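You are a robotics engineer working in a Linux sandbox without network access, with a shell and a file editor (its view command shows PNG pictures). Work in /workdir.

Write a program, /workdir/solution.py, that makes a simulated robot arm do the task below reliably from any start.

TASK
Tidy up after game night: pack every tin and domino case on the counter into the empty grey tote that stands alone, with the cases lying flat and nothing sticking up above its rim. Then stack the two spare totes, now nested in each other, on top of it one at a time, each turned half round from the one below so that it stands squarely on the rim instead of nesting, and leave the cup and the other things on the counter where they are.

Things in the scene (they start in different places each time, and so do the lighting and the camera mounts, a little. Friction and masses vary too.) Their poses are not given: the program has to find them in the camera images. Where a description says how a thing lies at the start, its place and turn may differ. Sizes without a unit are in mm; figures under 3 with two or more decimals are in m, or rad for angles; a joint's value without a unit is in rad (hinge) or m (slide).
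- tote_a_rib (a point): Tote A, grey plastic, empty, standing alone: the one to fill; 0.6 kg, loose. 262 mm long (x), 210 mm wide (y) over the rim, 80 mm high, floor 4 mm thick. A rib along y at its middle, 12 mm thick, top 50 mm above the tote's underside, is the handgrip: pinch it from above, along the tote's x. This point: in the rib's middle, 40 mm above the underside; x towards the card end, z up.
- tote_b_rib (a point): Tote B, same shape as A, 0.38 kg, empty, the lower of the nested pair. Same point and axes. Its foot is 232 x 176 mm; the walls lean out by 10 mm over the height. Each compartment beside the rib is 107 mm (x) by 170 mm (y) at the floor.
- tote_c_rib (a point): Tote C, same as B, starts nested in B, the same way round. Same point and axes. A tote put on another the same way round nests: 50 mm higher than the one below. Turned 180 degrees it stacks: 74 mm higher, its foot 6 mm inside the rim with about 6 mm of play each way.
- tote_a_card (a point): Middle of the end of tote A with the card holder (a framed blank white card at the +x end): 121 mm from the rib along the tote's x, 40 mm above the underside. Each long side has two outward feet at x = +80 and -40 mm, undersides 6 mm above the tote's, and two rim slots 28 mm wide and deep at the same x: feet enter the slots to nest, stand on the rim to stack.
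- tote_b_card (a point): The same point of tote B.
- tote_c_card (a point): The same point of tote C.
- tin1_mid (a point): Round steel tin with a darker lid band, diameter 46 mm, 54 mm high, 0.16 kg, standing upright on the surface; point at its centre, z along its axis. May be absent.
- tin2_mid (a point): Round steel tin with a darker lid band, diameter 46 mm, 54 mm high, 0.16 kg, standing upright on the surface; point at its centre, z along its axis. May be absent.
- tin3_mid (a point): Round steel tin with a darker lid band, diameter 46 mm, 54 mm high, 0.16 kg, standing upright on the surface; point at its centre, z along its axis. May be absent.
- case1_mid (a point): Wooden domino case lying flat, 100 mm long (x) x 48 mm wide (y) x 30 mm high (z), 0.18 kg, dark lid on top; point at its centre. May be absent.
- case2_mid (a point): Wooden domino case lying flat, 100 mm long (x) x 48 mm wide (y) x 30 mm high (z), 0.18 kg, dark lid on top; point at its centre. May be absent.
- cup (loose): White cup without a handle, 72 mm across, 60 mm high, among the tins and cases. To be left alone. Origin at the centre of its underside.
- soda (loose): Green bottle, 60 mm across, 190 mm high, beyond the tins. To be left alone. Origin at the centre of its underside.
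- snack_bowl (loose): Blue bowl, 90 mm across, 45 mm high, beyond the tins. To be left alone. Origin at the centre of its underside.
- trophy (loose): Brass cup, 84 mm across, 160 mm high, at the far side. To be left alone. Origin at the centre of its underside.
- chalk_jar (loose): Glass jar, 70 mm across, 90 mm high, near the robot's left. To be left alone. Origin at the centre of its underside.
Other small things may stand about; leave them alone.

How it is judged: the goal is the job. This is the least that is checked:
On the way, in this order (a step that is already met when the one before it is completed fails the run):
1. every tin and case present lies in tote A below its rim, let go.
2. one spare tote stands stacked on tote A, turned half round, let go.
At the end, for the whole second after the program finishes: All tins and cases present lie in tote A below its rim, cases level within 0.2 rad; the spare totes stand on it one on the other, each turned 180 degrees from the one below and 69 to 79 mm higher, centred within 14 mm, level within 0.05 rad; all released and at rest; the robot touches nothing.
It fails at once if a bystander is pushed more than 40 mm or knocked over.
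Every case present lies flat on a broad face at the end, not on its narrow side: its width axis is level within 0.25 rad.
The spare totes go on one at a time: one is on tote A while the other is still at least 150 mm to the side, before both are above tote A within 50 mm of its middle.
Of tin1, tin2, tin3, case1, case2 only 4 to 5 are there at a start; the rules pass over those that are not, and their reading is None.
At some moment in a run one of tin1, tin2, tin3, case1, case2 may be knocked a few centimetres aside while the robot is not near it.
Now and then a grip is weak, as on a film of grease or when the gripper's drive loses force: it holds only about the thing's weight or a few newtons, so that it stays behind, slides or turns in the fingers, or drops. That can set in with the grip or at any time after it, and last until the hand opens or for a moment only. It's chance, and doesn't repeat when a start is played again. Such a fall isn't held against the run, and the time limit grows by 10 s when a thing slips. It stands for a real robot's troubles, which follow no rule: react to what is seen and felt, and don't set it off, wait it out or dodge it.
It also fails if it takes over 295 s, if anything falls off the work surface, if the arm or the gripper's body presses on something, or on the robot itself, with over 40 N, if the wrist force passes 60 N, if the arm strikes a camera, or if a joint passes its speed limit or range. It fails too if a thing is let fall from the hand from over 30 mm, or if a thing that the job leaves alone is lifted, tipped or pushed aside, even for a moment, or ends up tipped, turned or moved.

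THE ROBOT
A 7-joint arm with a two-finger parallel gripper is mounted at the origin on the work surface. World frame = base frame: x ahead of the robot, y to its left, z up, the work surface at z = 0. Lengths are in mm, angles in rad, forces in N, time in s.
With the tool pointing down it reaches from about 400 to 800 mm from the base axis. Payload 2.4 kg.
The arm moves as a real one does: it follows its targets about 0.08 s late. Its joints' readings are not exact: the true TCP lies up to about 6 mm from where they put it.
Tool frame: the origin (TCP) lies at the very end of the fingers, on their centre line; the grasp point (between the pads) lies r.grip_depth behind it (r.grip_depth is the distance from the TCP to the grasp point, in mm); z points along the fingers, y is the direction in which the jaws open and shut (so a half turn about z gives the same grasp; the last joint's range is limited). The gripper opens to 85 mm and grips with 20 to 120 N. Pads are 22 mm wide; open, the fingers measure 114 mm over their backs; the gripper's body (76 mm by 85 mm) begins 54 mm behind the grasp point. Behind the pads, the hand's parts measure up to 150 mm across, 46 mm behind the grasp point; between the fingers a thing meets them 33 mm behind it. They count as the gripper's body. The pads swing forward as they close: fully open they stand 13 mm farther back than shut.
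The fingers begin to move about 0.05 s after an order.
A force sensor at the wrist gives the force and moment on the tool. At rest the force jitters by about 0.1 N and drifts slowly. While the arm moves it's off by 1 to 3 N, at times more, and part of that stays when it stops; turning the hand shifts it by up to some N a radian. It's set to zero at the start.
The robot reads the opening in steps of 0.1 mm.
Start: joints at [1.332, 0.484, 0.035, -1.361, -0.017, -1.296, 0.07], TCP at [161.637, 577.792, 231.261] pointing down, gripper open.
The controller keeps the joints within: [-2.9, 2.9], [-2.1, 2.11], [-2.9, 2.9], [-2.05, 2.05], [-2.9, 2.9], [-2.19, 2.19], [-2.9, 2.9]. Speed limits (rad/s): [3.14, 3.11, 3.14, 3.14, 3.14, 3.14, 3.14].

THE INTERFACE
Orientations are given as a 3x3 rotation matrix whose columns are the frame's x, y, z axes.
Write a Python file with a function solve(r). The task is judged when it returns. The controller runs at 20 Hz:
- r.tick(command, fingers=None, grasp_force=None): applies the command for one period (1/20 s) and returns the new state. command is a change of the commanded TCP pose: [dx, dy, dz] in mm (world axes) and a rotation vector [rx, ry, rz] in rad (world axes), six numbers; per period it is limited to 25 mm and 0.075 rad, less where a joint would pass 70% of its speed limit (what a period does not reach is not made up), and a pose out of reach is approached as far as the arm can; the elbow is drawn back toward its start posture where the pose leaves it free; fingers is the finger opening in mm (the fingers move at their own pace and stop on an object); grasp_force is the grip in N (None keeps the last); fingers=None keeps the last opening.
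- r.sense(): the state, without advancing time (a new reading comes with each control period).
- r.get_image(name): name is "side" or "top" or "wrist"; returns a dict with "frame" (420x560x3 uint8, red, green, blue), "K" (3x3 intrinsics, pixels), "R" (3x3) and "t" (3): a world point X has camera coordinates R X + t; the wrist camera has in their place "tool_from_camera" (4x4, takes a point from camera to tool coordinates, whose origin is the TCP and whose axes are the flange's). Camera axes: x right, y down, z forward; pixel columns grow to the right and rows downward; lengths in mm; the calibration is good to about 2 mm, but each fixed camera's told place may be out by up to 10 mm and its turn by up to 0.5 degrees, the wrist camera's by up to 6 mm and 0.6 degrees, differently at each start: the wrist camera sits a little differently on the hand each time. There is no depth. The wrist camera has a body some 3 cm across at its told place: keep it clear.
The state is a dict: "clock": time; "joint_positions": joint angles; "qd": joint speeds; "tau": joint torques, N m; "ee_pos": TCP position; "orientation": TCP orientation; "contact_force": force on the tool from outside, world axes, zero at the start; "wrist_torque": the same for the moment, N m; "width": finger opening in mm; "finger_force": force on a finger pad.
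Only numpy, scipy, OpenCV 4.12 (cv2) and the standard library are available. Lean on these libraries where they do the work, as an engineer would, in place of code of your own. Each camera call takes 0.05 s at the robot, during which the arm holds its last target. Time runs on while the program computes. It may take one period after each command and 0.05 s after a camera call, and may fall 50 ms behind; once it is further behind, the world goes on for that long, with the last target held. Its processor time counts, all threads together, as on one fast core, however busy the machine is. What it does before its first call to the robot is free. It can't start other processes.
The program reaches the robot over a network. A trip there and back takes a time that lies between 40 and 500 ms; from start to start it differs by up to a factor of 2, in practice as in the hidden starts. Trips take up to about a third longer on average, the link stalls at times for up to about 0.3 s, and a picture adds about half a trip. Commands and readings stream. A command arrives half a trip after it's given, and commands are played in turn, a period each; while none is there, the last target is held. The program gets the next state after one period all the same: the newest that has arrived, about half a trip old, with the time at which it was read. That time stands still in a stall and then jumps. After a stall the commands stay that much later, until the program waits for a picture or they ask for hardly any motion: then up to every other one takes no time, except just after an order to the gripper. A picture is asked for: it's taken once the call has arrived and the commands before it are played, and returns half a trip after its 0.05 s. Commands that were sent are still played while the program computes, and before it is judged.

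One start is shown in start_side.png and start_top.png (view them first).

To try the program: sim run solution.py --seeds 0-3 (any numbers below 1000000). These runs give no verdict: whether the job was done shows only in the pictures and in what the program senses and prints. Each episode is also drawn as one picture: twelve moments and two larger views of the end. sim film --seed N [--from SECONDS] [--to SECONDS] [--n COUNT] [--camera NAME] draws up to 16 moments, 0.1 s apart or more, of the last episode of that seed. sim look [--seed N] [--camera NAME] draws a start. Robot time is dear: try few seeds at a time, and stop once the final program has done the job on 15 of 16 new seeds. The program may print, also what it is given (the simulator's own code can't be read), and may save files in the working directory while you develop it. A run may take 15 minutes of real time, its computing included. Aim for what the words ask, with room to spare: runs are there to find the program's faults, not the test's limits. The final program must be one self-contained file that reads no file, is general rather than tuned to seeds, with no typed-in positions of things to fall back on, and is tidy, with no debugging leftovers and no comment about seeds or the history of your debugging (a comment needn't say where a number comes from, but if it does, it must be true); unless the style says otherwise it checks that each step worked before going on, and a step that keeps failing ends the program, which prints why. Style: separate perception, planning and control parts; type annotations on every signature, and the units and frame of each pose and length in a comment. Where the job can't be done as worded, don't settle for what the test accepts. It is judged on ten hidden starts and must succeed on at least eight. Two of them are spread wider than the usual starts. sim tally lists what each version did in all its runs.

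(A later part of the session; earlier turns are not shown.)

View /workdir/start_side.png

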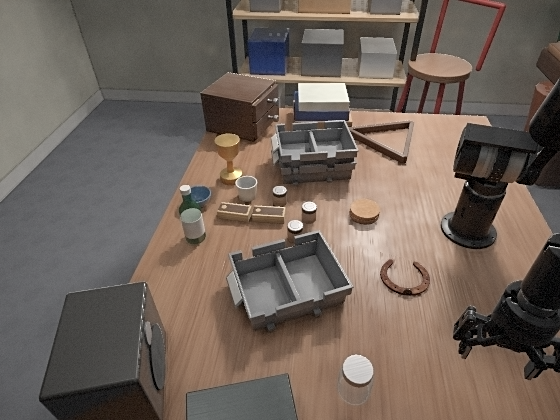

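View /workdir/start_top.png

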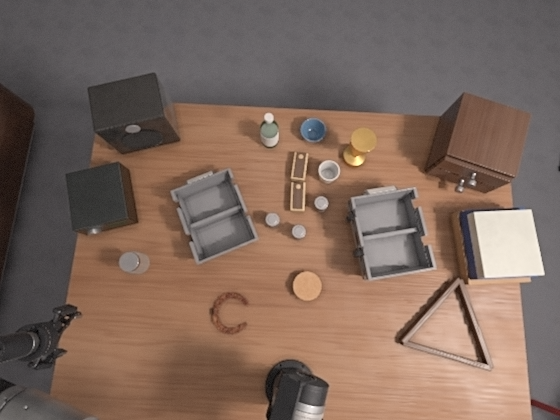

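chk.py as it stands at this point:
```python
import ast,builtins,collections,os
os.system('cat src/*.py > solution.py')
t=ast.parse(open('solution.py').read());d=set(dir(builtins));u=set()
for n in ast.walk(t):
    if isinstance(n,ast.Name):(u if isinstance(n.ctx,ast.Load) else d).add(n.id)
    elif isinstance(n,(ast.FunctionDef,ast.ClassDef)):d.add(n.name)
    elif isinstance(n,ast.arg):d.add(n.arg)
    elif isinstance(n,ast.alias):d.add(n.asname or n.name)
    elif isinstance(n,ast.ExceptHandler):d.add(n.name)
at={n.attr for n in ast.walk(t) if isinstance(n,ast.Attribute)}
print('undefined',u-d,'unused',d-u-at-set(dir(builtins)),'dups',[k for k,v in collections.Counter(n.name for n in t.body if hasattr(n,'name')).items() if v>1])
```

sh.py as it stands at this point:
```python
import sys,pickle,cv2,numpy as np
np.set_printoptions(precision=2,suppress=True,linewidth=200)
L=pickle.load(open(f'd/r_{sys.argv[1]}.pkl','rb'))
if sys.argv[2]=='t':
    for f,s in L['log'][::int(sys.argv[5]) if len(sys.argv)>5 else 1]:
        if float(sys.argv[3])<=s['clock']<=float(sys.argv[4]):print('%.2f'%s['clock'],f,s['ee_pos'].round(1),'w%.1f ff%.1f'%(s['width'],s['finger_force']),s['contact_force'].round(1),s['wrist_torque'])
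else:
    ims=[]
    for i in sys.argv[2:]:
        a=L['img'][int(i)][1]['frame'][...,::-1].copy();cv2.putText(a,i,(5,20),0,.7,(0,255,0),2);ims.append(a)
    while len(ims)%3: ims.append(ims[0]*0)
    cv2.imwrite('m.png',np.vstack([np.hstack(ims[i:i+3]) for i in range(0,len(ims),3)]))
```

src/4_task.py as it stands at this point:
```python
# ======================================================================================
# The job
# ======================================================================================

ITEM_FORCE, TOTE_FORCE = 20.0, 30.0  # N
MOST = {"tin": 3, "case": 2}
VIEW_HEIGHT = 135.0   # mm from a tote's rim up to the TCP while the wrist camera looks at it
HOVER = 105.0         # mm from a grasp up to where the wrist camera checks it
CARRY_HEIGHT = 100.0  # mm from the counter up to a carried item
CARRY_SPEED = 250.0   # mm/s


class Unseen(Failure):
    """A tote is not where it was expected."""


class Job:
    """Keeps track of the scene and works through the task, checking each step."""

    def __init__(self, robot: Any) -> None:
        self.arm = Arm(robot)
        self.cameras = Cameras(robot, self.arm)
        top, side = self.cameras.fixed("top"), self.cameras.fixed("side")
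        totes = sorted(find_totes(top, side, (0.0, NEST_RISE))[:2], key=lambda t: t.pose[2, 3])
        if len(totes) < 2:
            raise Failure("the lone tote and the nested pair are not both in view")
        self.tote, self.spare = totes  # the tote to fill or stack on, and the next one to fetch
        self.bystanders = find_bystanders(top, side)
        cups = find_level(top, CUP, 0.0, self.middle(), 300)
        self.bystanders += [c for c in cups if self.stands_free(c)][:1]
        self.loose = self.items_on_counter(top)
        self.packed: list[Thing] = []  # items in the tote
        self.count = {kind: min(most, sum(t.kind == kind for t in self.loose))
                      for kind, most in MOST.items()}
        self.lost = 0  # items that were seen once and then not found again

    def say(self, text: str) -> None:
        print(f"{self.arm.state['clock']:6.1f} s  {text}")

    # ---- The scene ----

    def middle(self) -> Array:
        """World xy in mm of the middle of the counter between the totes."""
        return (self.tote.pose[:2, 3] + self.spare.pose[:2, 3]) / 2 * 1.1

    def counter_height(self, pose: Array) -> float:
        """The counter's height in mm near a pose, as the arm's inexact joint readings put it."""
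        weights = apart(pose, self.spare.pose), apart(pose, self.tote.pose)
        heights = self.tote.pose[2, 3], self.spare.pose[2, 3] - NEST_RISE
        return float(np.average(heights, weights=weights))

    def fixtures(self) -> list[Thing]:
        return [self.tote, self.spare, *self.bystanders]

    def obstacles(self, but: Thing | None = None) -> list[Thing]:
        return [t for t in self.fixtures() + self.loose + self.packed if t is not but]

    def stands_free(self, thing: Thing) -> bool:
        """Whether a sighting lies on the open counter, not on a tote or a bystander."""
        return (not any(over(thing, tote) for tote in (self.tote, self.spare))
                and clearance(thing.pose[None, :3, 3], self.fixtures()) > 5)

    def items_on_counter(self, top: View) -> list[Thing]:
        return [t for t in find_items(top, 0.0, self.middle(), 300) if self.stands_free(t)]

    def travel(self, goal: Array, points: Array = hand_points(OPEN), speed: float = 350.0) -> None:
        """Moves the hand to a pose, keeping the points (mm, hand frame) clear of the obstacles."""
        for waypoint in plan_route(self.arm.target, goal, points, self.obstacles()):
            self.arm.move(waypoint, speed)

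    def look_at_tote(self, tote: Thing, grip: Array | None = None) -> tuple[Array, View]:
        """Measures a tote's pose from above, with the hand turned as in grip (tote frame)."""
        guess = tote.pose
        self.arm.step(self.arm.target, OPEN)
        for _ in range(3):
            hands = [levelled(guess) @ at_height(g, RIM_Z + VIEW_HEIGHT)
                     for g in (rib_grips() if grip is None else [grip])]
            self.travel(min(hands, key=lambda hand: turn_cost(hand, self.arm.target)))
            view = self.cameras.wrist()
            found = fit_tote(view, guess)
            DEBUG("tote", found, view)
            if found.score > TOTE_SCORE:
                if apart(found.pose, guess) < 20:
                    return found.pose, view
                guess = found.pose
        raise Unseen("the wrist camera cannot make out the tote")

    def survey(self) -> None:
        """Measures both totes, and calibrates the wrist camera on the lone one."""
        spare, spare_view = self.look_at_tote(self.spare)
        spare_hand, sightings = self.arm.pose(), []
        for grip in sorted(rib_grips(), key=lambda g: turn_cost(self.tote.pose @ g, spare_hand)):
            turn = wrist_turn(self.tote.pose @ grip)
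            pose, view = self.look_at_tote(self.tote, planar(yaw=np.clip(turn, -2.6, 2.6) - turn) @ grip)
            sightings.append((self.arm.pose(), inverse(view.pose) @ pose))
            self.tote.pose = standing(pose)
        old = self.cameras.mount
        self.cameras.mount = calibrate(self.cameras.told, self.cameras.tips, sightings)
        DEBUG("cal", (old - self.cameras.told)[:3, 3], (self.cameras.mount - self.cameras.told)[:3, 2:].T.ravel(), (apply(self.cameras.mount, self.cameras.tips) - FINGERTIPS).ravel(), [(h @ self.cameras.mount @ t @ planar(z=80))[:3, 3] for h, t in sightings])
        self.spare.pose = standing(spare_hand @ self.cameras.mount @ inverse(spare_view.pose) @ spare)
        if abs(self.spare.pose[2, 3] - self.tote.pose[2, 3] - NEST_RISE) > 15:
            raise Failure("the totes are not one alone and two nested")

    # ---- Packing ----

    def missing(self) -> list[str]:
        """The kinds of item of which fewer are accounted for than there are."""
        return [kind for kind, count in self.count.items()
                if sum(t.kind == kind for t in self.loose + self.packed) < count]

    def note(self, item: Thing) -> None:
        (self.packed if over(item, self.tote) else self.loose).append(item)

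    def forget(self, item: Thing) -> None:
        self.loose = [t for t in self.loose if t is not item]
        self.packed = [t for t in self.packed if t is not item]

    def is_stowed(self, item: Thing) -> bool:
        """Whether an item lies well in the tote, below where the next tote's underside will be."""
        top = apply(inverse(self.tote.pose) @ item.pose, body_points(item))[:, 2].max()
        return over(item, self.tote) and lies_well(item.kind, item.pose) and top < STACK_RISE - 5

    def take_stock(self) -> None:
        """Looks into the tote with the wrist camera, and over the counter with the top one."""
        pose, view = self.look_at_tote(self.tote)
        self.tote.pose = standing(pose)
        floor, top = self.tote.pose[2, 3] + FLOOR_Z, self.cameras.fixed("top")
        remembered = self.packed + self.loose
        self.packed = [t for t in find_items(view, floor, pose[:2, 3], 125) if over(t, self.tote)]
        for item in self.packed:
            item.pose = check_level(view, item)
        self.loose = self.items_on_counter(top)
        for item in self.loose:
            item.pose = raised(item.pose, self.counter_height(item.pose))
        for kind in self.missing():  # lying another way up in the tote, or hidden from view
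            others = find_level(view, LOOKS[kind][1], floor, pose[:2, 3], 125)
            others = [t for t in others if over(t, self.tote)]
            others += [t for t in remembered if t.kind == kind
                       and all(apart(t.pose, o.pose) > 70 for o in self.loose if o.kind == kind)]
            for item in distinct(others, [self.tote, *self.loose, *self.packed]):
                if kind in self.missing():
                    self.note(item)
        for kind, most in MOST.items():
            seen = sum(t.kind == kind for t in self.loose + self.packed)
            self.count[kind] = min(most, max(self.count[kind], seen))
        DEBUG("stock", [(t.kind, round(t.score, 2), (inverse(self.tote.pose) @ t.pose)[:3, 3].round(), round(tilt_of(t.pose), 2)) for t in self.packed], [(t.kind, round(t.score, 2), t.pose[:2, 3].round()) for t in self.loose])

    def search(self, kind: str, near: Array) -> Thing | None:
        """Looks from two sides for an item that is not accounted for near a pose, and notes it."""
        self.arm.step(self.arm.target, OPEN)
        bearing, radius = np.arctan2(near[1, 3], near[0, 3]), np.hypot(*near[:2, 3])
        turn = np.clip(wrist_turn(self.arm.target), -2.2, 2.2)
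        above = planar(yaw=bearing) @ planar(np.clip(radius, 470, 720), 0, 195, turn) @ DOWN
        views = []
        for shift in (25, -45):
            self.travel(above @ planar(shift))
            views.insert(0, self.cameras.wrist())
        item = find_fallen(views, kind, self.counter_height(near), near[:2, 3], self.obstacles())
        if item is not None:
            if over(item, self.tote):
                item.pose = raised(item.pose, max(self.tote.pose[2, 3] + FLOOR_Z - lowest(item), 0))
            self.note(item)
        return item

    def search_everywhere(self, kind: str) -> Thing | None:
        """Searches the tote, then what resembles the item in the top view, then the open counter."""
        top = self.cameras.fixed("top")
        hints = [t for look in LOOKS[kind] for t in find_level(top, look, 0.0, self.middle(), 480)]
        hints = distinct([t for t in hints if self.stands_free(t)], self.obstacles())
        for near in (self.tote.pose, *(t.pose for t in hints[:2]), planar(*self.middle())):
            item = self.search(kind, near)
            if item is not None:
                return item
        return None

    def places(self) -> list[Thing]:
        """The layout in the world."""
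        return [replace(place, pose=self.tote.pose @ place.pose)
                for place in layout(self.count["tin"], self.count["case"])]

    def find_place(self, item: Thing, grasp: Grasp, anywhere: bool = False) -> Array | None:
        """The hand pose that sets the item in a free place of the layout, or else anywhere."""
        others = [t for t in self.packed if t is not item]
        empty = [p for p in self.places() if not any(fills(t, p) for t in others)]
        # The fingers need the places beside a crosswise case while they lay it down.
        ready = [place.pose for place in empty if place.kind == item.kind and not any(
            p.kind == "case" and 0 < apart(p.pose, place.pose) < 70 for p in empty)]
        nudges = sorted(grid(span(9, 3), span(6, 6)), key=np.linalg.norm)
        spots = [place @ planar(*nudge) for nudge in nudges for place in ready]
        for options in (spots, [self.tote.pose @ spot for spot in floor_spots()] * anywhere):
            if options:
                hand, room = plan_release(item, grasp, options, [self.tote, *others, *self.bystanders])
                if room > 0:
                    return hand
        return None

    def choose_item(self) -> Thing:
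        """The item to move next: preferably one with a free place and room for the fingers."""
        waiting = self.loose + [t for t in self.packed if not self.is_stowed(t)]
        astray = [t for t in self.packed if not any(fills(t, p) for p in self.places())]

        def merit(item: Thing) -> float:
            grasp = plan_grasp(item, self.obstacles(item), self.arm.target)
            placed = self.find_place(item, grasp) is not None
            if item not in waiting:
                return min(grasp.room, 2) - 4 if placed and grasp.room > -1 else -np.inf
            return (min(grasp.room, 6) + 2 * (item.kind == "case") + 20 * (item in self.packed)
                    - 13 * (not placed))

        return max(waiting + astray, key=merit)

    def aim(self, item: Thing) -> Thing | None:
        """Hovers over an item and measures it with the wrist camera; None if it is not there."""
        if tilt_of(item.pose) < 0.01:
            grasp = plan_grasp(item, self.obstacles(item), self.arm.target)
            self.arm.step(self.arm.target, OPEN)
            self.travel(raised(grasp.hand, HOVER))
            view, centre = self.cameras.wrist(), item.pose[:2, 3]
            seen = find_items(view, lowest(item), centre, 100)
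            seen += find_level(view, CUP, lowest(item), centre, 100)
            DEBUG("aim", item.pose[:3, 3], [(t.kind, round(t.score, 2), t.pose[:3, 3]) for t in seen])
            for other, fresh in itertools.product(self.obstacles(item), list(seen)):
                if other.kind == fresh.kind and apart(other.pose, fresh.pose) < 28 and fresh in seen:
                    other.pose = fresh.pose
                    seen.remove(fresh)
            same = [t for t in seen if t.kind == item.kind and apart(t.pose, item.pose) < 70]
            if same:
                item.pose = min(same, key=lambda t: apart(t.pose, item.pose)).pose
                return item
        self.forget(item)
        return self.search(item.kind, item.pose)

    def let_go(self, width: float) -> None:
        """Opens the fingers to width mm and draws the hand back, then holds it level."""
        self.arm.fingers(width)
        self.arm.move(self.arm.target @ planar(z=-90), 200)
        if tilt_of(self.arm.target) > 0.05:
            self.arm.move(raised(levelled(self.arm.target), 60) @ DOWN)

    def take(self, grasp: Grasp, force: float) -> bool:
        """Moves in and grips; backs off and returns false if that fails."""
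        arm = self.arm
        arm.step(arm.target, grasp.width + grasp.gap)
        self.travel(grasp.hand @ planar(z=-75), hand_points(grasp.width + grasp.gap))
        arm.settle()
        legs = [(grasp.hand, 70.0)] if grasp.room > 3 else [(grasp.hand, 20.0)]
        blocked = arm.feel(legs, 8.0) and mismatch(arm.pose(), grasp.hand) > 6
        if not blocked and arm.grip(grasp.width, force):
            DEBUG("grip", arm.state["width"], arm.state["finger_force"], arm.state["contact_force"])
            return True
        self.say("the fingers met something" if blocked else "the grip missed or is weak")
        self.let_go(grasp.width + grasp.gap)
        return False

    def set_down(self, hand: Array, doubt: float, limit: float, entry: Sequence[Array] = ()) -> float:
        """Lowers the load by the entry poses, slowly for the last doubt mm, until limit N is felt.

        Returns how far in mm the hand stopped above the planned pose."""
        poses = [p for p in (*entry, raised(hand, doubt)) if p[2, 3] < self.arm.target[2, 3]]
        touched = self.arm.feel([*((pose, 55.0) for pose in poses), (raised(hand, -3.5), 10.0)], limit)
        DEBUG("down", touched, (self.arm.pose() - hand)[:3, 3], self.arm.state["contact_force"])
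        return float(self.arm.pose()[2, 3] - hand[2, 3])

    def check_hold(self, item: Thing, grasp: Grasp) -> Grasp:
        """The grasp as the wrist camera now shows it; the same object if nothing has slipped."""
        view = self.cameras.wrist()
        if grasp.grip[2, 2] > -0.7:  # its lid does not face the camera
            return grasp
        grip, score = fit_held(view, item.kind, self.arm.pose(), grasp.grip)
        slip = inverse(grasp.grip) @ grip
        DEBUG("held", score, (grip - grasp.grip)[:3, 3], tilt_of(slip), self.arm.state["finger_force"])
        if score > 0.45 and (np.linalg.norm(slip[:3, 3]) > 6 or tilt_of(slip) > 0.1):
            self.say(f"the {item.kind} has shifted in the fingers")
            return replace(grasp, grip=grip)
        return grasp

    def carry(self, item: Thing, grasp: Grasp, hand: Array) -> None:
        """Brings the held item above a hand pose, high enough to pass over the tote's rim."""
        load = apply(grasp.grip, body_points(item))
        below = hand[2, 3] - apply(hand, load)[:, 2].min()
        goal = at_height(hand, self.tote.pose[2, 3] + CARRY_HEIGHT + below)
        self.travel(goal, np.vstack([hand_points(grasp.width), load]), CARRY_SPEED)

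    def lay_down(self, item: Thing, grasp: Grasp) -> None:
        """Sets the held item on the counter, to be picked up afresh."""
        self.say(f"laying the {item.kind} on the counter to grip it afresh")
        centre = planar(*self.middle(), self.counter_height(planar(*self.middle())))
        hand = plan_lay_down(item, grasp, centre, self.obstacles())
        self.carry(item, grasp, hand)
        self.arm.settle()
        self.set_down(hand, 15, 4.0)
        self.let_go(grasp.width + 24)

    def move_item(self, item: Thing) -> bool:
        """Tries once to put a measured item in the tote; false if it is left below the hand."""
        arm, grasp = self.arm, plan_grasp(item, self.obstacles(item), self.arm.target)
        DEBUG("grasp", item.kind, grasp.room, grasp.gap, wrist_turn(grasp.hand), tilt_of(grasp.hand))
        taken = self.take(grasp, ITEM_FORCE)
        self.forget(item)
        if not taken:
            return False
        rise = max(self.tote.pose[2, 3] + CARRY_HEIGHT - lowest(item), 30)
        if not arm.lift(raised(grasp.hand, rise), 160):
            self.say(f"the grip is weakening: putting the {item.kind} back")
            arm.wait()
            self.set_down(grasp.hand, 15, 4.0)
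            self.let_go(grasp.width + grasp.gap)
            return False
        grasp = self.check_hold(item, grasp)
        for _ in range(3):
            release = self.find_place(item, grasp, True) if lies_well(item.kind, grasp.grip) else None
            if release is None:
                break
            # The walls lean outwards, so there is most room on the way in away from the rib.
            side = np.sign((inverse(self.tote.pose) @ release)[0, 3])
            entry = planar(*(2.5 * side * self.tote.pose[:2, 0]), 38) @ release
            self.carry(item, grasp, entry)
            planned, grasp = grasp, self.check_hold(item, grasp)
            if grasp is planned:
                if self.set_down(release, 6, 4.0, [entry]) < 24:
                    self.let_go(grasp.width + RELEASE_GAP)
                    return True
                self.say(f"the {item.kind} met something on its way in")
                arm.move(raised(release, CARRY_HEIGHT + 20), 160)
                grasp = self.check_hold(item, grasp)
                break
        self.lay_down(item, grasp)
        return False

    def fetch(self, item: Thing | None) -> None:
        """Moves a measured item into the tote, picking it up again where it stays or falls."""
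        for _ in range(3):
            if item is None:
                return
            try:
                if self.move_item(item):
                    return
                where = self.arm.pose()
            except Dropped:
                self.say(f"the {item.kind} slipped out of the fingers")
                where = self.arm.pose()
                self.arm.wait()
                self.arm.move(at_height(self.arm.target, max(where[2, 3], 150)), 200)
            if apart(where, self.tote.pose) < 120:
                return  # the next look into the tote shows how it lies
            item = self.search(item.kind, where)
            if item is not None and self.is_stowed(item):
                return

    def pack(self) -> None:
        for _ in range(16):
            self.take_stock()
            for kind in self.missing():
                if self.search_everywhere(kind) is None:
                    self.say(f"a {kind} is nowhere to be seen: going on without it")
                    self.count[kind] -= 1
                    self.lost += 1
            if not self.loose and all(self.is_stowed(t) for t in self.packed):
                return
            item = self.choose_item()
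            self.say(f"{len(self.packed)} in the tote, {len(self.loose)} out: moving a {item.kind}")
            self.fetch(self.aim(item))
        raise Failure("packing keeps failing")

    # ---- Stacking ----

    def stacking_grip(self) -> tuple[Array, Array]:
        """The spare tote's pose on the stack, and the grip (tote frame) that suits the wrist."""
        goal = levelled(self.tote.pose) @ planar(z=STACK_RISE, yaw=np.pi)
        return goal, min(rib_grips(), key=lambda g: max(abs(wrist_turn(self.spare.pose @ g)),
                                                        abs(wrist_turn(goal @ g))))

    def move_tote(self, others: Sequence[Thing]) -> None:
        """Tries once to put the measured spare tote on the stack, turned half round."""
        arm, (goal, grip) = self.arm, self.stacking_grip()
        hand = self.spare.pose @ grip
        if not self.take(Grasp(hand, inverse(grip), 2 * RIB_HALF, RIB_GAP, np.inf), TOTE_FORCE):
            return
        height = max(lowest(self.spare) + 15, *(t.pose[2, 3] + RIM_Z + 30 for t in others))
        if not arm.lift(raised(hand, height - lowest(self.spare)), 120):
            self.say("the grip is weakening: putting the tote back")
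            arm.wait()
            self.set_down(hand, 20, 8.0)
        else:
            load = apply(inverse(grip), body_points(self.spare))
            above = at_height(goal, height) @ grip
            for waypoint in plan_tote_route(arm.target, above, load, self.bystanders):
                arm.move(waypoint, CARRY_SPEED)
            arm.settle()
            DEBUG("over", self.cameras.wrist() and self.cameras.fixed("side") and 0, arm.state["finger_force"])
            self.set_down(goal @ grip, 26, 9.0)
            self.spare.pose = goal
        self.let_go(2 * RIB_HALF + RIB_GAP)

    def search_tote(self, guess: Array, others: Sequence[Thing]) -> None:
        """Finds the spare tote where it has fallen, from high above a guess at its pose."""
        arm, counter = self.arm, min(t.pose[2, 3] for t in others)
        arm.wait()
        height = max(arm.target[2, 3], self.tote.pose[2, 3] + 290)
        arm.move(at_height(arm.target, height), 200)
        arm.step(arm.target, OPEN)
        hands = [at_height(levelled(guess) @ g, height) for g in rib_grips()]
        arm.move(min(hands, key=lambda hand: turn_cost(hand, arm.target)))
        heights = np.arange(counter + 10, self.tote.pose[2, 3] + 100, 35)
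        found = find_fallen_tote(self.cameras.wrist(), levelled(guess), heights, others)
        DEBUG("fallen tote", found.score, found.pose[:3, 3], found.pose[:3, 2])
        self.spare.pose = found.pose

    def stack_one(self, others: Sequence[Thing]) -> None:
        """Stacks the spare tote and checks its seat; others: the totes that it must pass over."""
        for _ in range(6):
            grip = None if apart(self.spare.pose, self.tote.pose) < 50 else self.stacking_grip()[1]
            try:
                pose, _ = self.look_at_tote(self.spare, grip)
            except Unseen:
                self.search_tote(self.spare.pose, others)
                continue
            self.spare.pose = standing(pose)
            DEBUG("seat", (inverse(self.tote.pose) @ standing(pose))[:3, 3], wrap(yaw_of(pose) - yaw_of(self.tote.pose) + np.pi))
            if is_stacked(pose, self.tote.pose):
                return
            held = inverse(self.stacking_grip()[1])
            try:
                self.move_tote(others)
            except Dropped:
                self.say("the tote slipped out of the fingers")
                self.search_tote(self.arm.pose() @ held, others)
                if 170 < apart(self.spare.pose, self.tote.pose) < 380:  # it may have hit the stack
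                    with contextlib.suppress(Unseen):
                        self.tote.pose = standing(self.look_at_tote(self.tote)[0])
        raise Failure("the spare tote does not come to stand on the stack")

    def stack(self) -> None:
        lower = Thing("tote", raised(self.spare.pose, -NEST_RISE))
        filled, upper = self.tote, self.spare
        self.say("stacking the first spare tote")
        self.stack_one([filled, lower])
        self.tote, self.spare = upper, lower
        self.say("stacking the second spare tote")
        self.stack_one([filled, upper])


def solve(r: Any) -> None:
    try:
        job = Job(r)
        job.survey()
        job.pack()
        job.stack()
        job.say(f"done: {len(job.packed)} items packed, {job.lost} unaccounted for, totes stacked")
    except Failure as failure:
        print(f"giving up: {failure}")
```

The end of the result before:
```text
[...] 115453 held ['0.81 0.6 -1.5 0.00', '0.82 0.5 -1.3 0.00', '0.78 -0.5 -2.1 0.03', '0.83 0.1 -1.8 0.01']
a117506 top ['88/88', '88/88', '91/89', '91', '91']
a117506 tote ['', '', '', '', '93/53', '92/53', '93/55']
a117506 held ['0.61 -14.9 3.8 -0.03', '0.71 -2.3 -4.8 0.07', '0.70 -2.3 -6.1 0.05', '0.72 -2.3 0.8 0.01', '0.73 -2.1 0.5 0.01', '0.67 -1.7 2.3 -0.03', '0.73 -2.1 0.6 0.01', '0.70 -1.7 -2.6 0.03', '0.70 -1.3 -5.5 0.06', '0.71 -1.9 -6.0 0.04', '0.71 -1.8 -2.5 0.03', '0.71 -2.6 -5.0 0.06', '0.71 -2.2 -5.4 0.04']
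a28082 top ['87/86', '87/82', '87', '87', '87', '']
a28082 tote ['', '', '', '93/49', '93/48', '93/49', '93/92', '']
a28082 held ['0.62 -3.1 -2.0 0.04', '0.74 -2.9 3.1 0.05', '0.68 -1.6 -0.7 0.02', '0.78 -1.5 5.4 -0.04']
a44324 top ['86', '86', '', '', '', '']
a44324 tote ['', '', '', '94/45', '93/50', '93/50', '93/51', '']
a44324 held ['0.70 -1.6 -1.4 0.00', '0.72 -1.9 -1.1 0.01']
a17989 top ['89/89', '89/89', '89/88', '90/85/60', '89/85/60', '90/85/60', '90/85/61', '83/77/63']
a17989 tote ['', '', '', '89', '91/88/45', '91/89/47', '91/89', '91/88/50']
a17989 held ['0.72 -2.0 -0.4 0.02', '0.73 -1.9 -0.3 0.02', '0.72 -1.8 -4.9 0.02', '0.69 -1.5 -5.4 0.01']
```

```bash
cd /workdir; sed -i 's/paint_lid, 0.64/paint_lid, 0.7/' src/1_percep.py; sed -i 's/norm(slip\[:3, 3\]) > 6 or tilt_of(slip) > 0.1)/norm(slip[:3, 3]) > 8 or tilt_of(slip) > 0.12)/; s/set_down(release, 6,/set_down(release, 7,/' src/4_task.py
sed -i 's/key=lambda t: -t.score)\[:5\]/key=lambda t: -t.score)[:3]/' src/1_percep.py
cat > inj.py <<'E'

import random as _rnd
_I={'t':None,'n':0,'k':0,'last':False};_tick=_R.tick
def _t2(s,c,f=None,g=None):
    st=s.r.sense()
    if f==0.0:
        go=(not _I['last']) and _I['k']<4;_I['last']=go
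        _I['t']=st['clock']+(_rnd.uniform(2.8,5.2) if g<25 else _rnd.uniform(2,7)) if go else None
    elif f is not None:_I['t']=None;_I['n']=0
    if _I['t'] and st['clock']>_I['t']:
        _I['t']=None;_I['n']=5;_I['k']+=1;f=st['width']+3;print('  INJECT %.1f'%st['clock'],st['ee_pos'])
    elif _I['n']:
        _I['n']-=1
        if not _I['n']:f=0.0
    return _tick(s,c,f,g)
_R.tick=_t2
E
cp inj.py inj_i.py; echo 'Job.stack=lambda s:0' >> inj_i.py; cp inj.py inj_t.py; echo 'Job.pack=lambda s:s.take_stock()' >> inj_t.py
cat > go.sh <<'E'
n=dev_$(basename ${2:-x} .py).py
cat src/*.py devtail.py $2 > $n; sim run $n --seeds $1 | tee -a all.log | tee last_$n.log | grep -v -E ' (tote img|cal i|grip i|aim i|level i|over i)|printed:' | sed 's/array//g; s/  */ /g' | cut -c1-330
E
python3 - <<'E'
s=open('/workdir/inj_t.py').read().replace("Job.pack=lambda s:s.take_stock()","def _pk(s):s.take_stock();s.loose=[]\nJob.pack=_pk");open('/workdir/inj_t.py','w').write(s)
E
python3 chk.py; sh go.sh 11-12 inj_i.py | grep -v ' held '; sh go.sh 8-9 inj_t.py
```

```text
undefined {'DEBUG'} unused {None, '__init__', 'solve', '_', 'annotations'} dups []
seed 11: ran (110.51 s, 7.17 s of it while the program computed)
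 peaks (forces smoothed over 0.04 s; joint_speed as a share of its limit): {'wrist_N': 23.23, 'joint_speed': 0.36}
 11.7 stock i7 [] [('tin', 0.98, ([531., 85.])), ('tin', 0.98, ([431., -91.])), ('tin', 0.98, ([683., 89.])), ('case', 0.9, ([699., -16.]))]
 11.8 s 0 in the tote, 4 out: moving a case
 15.5 grasp i8 case 21.305 14.0 -0.171 0.0
 21.1 s the case has shifted in the fingers
 INJECT 23.5 [585.56 -67.2 116.61]
 24.0 s the case slipped out of the fingers
 27.7 fallen i11 [(0.93, ([588.52, -72.82, 8.51]), ([0., 0., 1.])), (0.9, ([588.3 , -72.69, 8.01]), ([0.04, 0.03, 1. ])), (0.9, ([588.79, -73.41, 6.67]), ([ 0.04, -0.03, 1. ]))]
 27.7 grasp i11 case 66.097 14.0 1.085 0.0
 41.3 down i13 True [-0.08 -0.03 -0.1 ] [-2.4 3.16 21.12]
 43.9 stock i15 [('case', 0.85, ([-59., -28., 19.]), 0.0)] [('tin', 0.98, ([531., 85.])), ('tin', 0.98, ([431., -91.])), ('tin', 0.92, ([732., 101.]))]
 44.1 s 1 in the tote, 3 out: moving a tin
 47.0 grasp i16 tin 31.167 14.0 1.562 0.0
 INJECT 53.1 [ 452.8 -154.69 119.9 ]
 53.6 s the tin slipped out of the fingers
 56.4 stock i19 [('tin', 0.84, ([-82., 59., 31.]), 0.0), ('case', 0.8, ([-55., -35., 19.]), 0.0)] [('tin', 0.98, ([531., 85.])), ('tin', 0.92, ([732., 102.]))]
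 56.8 s 2 in the tote, 2 out: moving a tin
 60.0 grasp i20 tin 3.411 14.0 1.202 0.0
 71.3 down i22 True [ 0.51 -0.59 6.16] [-2.18 1.75 9.85]
 73.9 stock i24 [('tin', 0.89, ([60., 42., 31.]), 0.0), ('case', 0.83, ([-55., -35., 19.]), 0.0), ('tin', 0.79, ([-82., 59., 31.]), 0.0)] [('tin', 0.92, ([732., 101.]))]
 74.1 s 3 in the tote, 1 out: moving a tin
 77.7 grasp i25 tin -25.806 14.0 1.122 0.0
 INJECT 87.3 [664.64 79.81 119.53]
 87.8 s the tin slipped out of the fingers
 91.9 fallen i28 [(0.99, ([650.26, 3.06, 20.56]), ([0., 0., 1.])), (0.96, ([650.03, 3.07, 22.24]), ([-0.01, -0.01, 1. ])), (0.96, ([650.14, 2.99, 22.64]), ([-0.01, -0.02, 1. ]))]
 91.9 grasp i28 tin 73.658 14.0 1.433 0.0
 105.5 down i30 True [ 0.08 -0.23 -0.54] [-1.7 1.34 5.63]
 108.1 stock i32 [('tin', 0.97, ([ 59., -43., 31.]), 0.0), ('tin', 0.91, ([60., 42., 31.]), 0.0), ('case', 0.82, ([-55., -35., 19.]), 0.0), ('tin', 0.79, ([-82., 59., 31.]), 0.0)] []
 108.3 s done: 4 items packed, 0 unaccounted for, totes stacked
 KEY 43984
seed 12: ran (114.1 s, 6.55 s of it while the program computed)
 peaks (forces smoothed over 0.04 s; joint_speed as a share of its limit): {'wrist_N': 22.69, 'joint_speed': 0.36}
 13.4 stock i7 [] [('tin', 0.99, ([447., -90.])), ('tin', 0.98, ([461., 31.])), ('tin', 0.98, ([665., -26.])), ('case', 0.9, ([562., -34.])), ('case', 0.88, ([554., 100.]))]
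 13.6 s 0 in the tote, 5 out: moving a case
 17.4 grasp i8 case 48.54 14.0 0.022 0.0
 INJECT 24.5 [596.48 316.76 104.63]
 25.0 s the case slipped out of the fingers
 28.4 stock i12 [('case', 0.89, ([60., 29., 19.]), 0.0)] [('tin', 0.99, ([447., -90.])), ('tin', 0.98, ([665., -26.])), ('tin', 0.98, ([531., 40.])), ('case', 0.89, ([562., -34.]))]
 28.6 s 1 in the tote, 4 out: moving a tin
 31.6 grasp i13 tin 15.999 14.0 0.637 0.0
 43.4 down i15 True [-0.34 0.61 -0.49] [-1.02 -0.41 3.57]
 45.8 stock i17 [('tin', 0.91, ([-59., 57., 31.]), 0.0), ('case', 0.89, ([60., 29., 19.]), 0.0)] [('tin', 0.98, ([665., -26.])), ('tin', 0.98, ([531., 40.])), ('case', 0.89, ([562., -34.]))]
 46.0 s 2 in the tote, 3 out: moving a case
 48.9 grasp i18 case -6.654 14.0 0.359 0.0
 INJECT 59.4 [469.5 331.59 104.35]
 59.9 s the case slipped out of the fingers
 62.2 stock i22 [('tin', 0.93, ([-59., 56., 31.]), 0.0), ('case', 0.92, ([-66., -30., 19.]), 0.0), ('case', 0.89, ([60., 29., 19.]), 0.0)] [('tin', 0.98, ([665., -26.])), ('tin', 0.98, ([531., 40.]))]
 62.4 s 3 in the tote, 2 out: moving a case
 65.2 grasp i23 case 1.059 14.0 -0.763 0.0
 77.5 down i25 True [-0.28 1.14 0.64] [-4.77 0.13 18.04]
 81.0 stock i27 [('tin', 0.93, ([-59., 56., 31.]), 0.0), ('case', 0.93, ([-66., -30., 19.]), 0.0), ('case', 0.88, ([60., 2., 19.]), 0.0)] [('tin', 0.98, ([665., -26.])), ('tin', 0.98, ([531., 40.]))]
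 81.2 s 3 in the tote, 2 out: moving a tin
 84.7 grasp i28 tin 52.821 14.0 0.619 0.0
 INJECT 92.8 [612.32 370.18 119.29]
 93.2 s the tin slipped out of the fingers
 95.6 stock i32 [('tin', 0.96, ([53., 46., 31.]), 0.0), ('tin', 0.93, ([-59., 56., 31.]), 0.0), ('case', 0.93, ([-66., -30., 19.]), 0.0), ('case', 0.8, ([60., -1., 19.]), 0.0)] [('tin', 0.98, ([531., 40.]))]
 95.8 s 4 in the tote, 1 out: moving a tin
 98.4 grasp i33 tin 66.941 14.0 0.671 0.0
 109.3 down i35 True [ 0.01 0.6 -0.63] [-0.8 0.37 8.78]
 111.9 stock i37 [('tin', 0.99, ([ 58., -54., 31.]), 0.0), ('tin', 0.96, ([53., 46., 31.]), 0.0), ('tin', 0.93, ([-59., 56., 31.]), 0.0), ('case', 0.93, ([-66., -30., 19.]), 0.0), ('case', 0.77, ([60., -1., 19.]), 0.0)] []
 112.0 s done: 5 items packed, 0 unaccounted for, totes stacked
 KEY 106753
seed 11 drawn, picture: /workdir/pics/film_28_11.png
seed 12 drawn, picture: /workdir/pics/film_28_12.png
2 run
seed 8: ran (81.62 s, 2.74 s of it while the program computed)
 peaks (forces smoothed over 0.04 s; joint_speed as a share of its limit): {'wrist_N': 19.81, 'joint_speed': 0.38}
 12.2 stock i7 [] [('tin', 0.98, ([574., 14.])), ('tin', 0.98, ([464., 46.])), ('tin', 0.98, ([665., -36.])), ('case', 0.91, ([ 479., -100.]))]
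 12.4 s stacking the first spare tote
 15.9 seat i8 [266.97 592.2 49.8 ] 2.23
 INJECT 22.9 [514.99 70.89 123.64]
 23.5 s the tote slipped out of the fingers
 26.8 fallen tote i9 0.831 [524.44 32.27 47.9 ] [-0. -0. 1.]
 31.9 seat i11 [150.98 304.26 54.14] 1.287
 44.6 down i13 True [ 0.16 -0.25 0.27] [-0.23 6.27 5.02]
 47.0 seat i14 [ 1.36 -0.02 73.67] -0.002
 47.2 s stacking the second spare tote
 50.5 seat i15 [-264.81 -593.08 -73.97] -0.911
 INJECT 57.0 [529.16 342.95 196.73]
 57.6 s the tote slipped out of the fingers
 61.0 fallen tote i16 0.865 [545.78 221.88 -7.24] [-0. -0.01 1. ]
 62.9 seat i17 [-235.62 -473.32 -73.56] -0.911
 77.5 down i19 True [ 0.16 -0.19 -0.01] [-3.11 3.95 19.48]
 80.0 seat i20 [-0.94 1.02 74.19] -0.002
 80.2 s done: 0 items packed, 0 unaccounted for, totes stacked
 KEY 102890
seed 9: ran (58.83 s, 2.02 s of it while the program computed)
 peaks (forces smoothed over 0.04 s; joint_speed as a share of its limit): {'wrist_N': 39.37, 'joint_speed': 0.37}
 13.0 stock i7 [] [('tin', 0.98, ([554., 67.])), ('tin', 0.98, ([524., -13.])), ('tin', 0.97, ([599., -40.])), ('case', 0.77, ([726., 63.]))]
 13.2 s stacking the first spare tote
 16.8 seat i8 [-152.24 -567.88 50.26] -0.671
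 INJECT 26.5 [570.91 270.06 123.9 ]
 27.5 s the tote slipped out of the fingers
 30.8 fallen tote i11 0.777 [570.56 270.93 67.68] [0.01 0.01 1. ]
 32.3 seat i12 [ 0.84 1.37 74.29] 0.007
 32.5 s stacking the second spare tote
 37.1 seat i13 [158.02 568.54 -73.84] 2.464
 54.6 down i15 True [ 0.18 0.02 -0.31] [-2.52 -0.09 12.15]
 57.2 seat i16 [-1.1 -2.8 73.69] 0.001
 57.4 s done: 0 items packed, 0 unaccounted for, totes stacked
 KEY 91072
seed 8 drawn, picture: /workdir/pics/film_30_8.png
seed 9 drawn, picture: /workdir/pics/film_30_9.png
2 run
```

```bash
cd /workdir; grep -E "held|aim|grip" last_dev_inj_i.py.log | head -24|cut -c1-250; python3 sh.py 43984 9 19 21 25 24 31; cp m.png m1.png; python3 sh.py 102890 9 16 20;  python3 - <<'E'
import cv2,numpy as np,pickle
cv2.imwrite('m.png',np.vstack([cv2.imread(f) for f in('m1.png','m.png')]))
L=pickle.load(open('d/r_91072.pkl','rb'))
s=max((s for f,s in L['log']),key=lambda s:np.linalg.norm(s['contact_force']));print(s['clock'])
E
python3 sh.py 91072 t 53.8 54.7;python3 sh.py 43984 t 80 84 3
```

View /workdir/m.png

View /workdir/pics/film_30_8.png

```text
      15.5 aim i8 [699.25 -16.24   8.51] [('tin', 0.99, array([693.56,  88.85,  20.51])), ('case', 0.91, array([709.22, -16.27,   8.51]))]
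      19.5 grip i8 47.538 23.806 [-2.28  1.61  6.8 ]
      20.9 held i9 0.595 [ 2.22 -0.37  6.86] 0.176 22.834
      21.1 s  laying the case on the counter to grip it afresh
      32.6 grip i11 47.538 22.172 [-0.53 -0.16 -1.54]
      34.0 held i12 0.686 [-1.    0.6   1.17] 0.062 22.176
      37.8 held i13 0.816 [-1.95  0.21 -0.7 ] 0.008 22.166
      47.0 aim i16 [430.82 -90.77  20.58] [('tin', 0.99, array([439.93, -90.3 ,  20.58]))]
      50.7 grip i16 45.372 20.692 [ 0.22 -0.3  -1.2 ]
      52.1 held i17 0.866 [-0. -0.  0.] 0.0 20.718
      60.0 aim i20 [531.32  84.65  20.55] [('tin', 0.99, array([541.08,  85.32,  20.55]))]
      63.8 grip i20 45.372 20.67 [-0.23  0.1  -1.07]
      65.4 held i21 0.904 [0.  0.  4.5] 0.0 26.727
      68.5 held i22 0.902 [0.  0.  4.5] 0.0 26.788
      77.7 aim i25 [731.84 101.34  20.54] [('tin', 0.98, array([743.14, 102.66,  20.54])), ('cup', 0.98, array([644.77, 181.2 ,  23.54])), ('cup', 0.78, array([805.86, 115.06,  23.54]))]
      84.3 grip i25 45.372 21.47 [ 0.87 -0.15  5.53]
      85.8 held i26 0.903 [ 0. -0.  0.] 0.0 20.88
      96.1 grip i28 45.372 20.916 [-0.05 -0.12 -1.65]
      97.5 held i29 0.896 [0. 0. 0.] 0.0 20.92
      101.8 held i30 0.897 [0. 0. 0.] 0.0 20.908
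      17.4 aim i8 [554.33  99.96   8.79] [('tin', 0.96, array([530.52,  34.61,  20.79])), ('case', 0.84, array([551.37,  94.52,   8.79]))]
      20.9 grip i8 47.538 22.944 [-1.18  0.98  2.04]
      22.3 held i9 0.7 [-2.49  0.3  -0.36] 0.022 22.567
      24.4 held i10 0.729 [-2.1   0.31 -0.42] 0.014 22.575
27.6083
53.80 None [571.  271.3 166.7] w11.6 ff29.9 [-0.1  0.6 -4.3] [ 0.   -0.01 -0.01]
53.85 None [571.  271.3 166.2] w11.6 ff29.9 [-0.2  0.7 -4.2] [-0.   -0.   -0.01]
53.90 None [571.  271.3 165.7] w11.6 ff29.9 [-0.2  0.7 -3.9] [-0.   -0.01 -0.01]
53.95 None [571.  271.3 165.2] w11.6 ff29.9 [-0.1  0.4 -4.3] [ 0.   -0.   -0.01]
54.00 None [571.  271.3 164.7] w11.6 ff29.9 [ 0.1  0.4 -4.6] [ 0. -0. -0.]
54.04 None [571.  271.3 164.3] w11.6 ff29.9 [-0.   0.3 -4.3] [-0.   -0.   -0.01]
54.10 None [571.  271.3 163.8] w11.6 ff29.9 [-0.2  0.6 -4.2] [-0.   -0.01 -0.  ]
54.14 None [571.  271.3 163.3] w11.6 ff29.9 [-0.4  0.9 -4.5] [-0.   -0.   -0.01]
54.20 None [571.  271.3 162.8] w11.6 ff29.9 [-0.5  0.7 -4.1] [-0.01 -0.   -0.01]
54.24 None [571.  271.3 162.4] w11.6 ff29.9 [-0.4  0.6 -4.2] [-0.   -0.   -0.01]
54.30 None [571.  271.3 161.8] w11.6 ff30.1 [-0.3  0.2 -2.8] [0.05 0.07 0.  ]
54.34 None [571.1 271.3 161.6] w11.6 ff30.4 [-0.1  0.2 -1.1] [0.17 0.22 0.02]
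54.40 None [571.2 271.3 161.5] w11.6 ff30.9 [-1.   0.2  3.4] [0.17 0.54 0.01]
54.45 None [571.2 271.3 161.5] w11.6 ff31.3 [-1.8 -0.2  5.8] [0.09 0.78 0.01]
54.50 None [571.2 271.3 161.4] w11.6 ff31.9 [-3.  -0.5 10.2] [0.05 0.98 0.  ]
54.55 None [571.2 271.3 161.4] w11.6 ff32.2 [-3.7 -0.7 12.3] [ 0.01  1.14 -0.  ]
54.60 None [571.2 271.3 161.4] w11.6 ff32.3 [-3.6 -0.3 13.1] [ 0.04  1.13 -0.01]
54.64 None [571.2 271.3 161.4] w11.6 ff32.2 [-2.5 -0.1 12.1] [ 0.08  0.95 -0.01]
54.70 40.0 [571.2 271.3 161.4] w11.6 ff31.7 [-1.  -0.   7.6] [ 0.12  0.67 -0.01]
80.09 None [743.9 103.7  90.6] w60.0 ff0.5 [-0.8 -1.1  1.5] [-0.12  0.09 -0.02]
80.24 None [743.3 104.   86.7] w60.0 ff0.0 [ 0.1 -0.2  0.2] [-0.01  0.01  0.  ]
80.39 None [743.  104.1  83.4] w60.0 ff0.0 [ 0.  -0.1  0.4] [ 0.01 -0.    0.  ]
80.54 None [743.  103.9  80.4] w60.0 ff0.0 [-0.1 -0.2  0.2] [0. 0. 0.]
80.69 None [742.9 103.8  77.4] w60.0 ff0.0 [ 0.1 -0.1  0.3] [0.01 0.01 0.  ]
80.84 None [742.9 103.7  74.5] w60.0 ff0.0 [-0.2 -0.3  0.5] [ 0.01 -0.    0.  ]
80.86 None [742.9 103.7  74.1] w60.0 ff0.0 [-0.5 -0.3  0.3] [ 0. -0. -0.]
81.14 None [742.7 103.5  70.7] w60.0 ff0.0 [-1.1 -0.7  0.7] [-0.07  0.07 -0.02]
81.29 None [743.1 103.2  68.6] w60.0 ff0.0 [-0.2 -1.   1.3] [-0.12  0.05 -0.04]
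81.45 None [742.8 103.4  64.9] w60.0 ff0.0 [-0.8 -0.8  0.6] [-0.1   0.07 -0.02]
81.59 None [742.8 103.6  62. ] w60.0 ff0.0 [-0.7 -0.5  0.9] [-0.12  0.05 -0.05]
81.74 None [743.  103.4  59.3] w60.0 ff0.0 [-0.3 -1.   1.4] [-0.13 -0.02 -0.06]
81.89 None [743.  103.4  56.2] w60.0 ff0.0 [-0.4 -0.8  0.9] [-0.12 -0.   -0.05]
82.03 None [742.9 103.5  53.3] w60.0 ff0.0 [-0.5 -0.9  0.5] [-0.13 -0.01 -0.05]
82.19 None [742.8 103.5  50.2] w60.0 ff0.0 [-0.6 -0.9  0.7] [-0.11  0.   -0.05]
82.34 None [742.9 103.4  47.2] w60.0 ff0.0 [-0.3 -0.8  0.1] [-0.11 -0.   -0.05]
82.49 None [742.9 103.4  44.3] w60.0 ff0.0 [-0.2 -1.   0.2] [-0.11  0.01 -0.05]
82.63 None [742.9 103.4  41.4] w60.0 ff0.0 [-0.2 -0.4  0.5] [-0.1  -0.   -0.04]
82.78 None [742.9 103.4  38.5] w60.0 ff0.0 [-0.3 -1.   0.7] [-0.1   0.01 -0.04]
82.94 None [742.9 103.3  35.3] w60.0 ff0.0 [-0.5 -0.8  0.6] [-0.08  0.   -0.03]
83.09 None [742.9 103.3  32.3] w60.0 ff0.0 [-0.3 -0.4 -0.1] [-0.08  0.   -0.03]
83.24 None [742.9 103.3  29.3] w60.0 ff0.0 [-0.1 -0.9  0.4] [-0.07  0.   -0.03]
83.39 None [742.9 103.3  26.4] w60.0 ff0.0 [-0.4 -0.4  0.4] [-0.05 -0.   -0.03]
83.54 None [742.9 103.3  23.4] w60.0 ff0.0 [-0.1 -0.8  0.3] [-0.04 -0.   -0.02]
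83.69 None [742.8 103.2  20.4] w60.0 ff0.0 [-0.5 -0.2 -0.1] [-0.03 -0.   -0.01]
83.85 None [742.7 103.2  19. ] w60.0 ff0.0 [-0.2 -0.1  0.2] [-0.02 -0.01 -0.01]
83.99 None [742.7 103.2  19. ] w59.5 ff0.0 [-0.2 -0.4  0.3] [-0.04 -0.01 -0.01]
```

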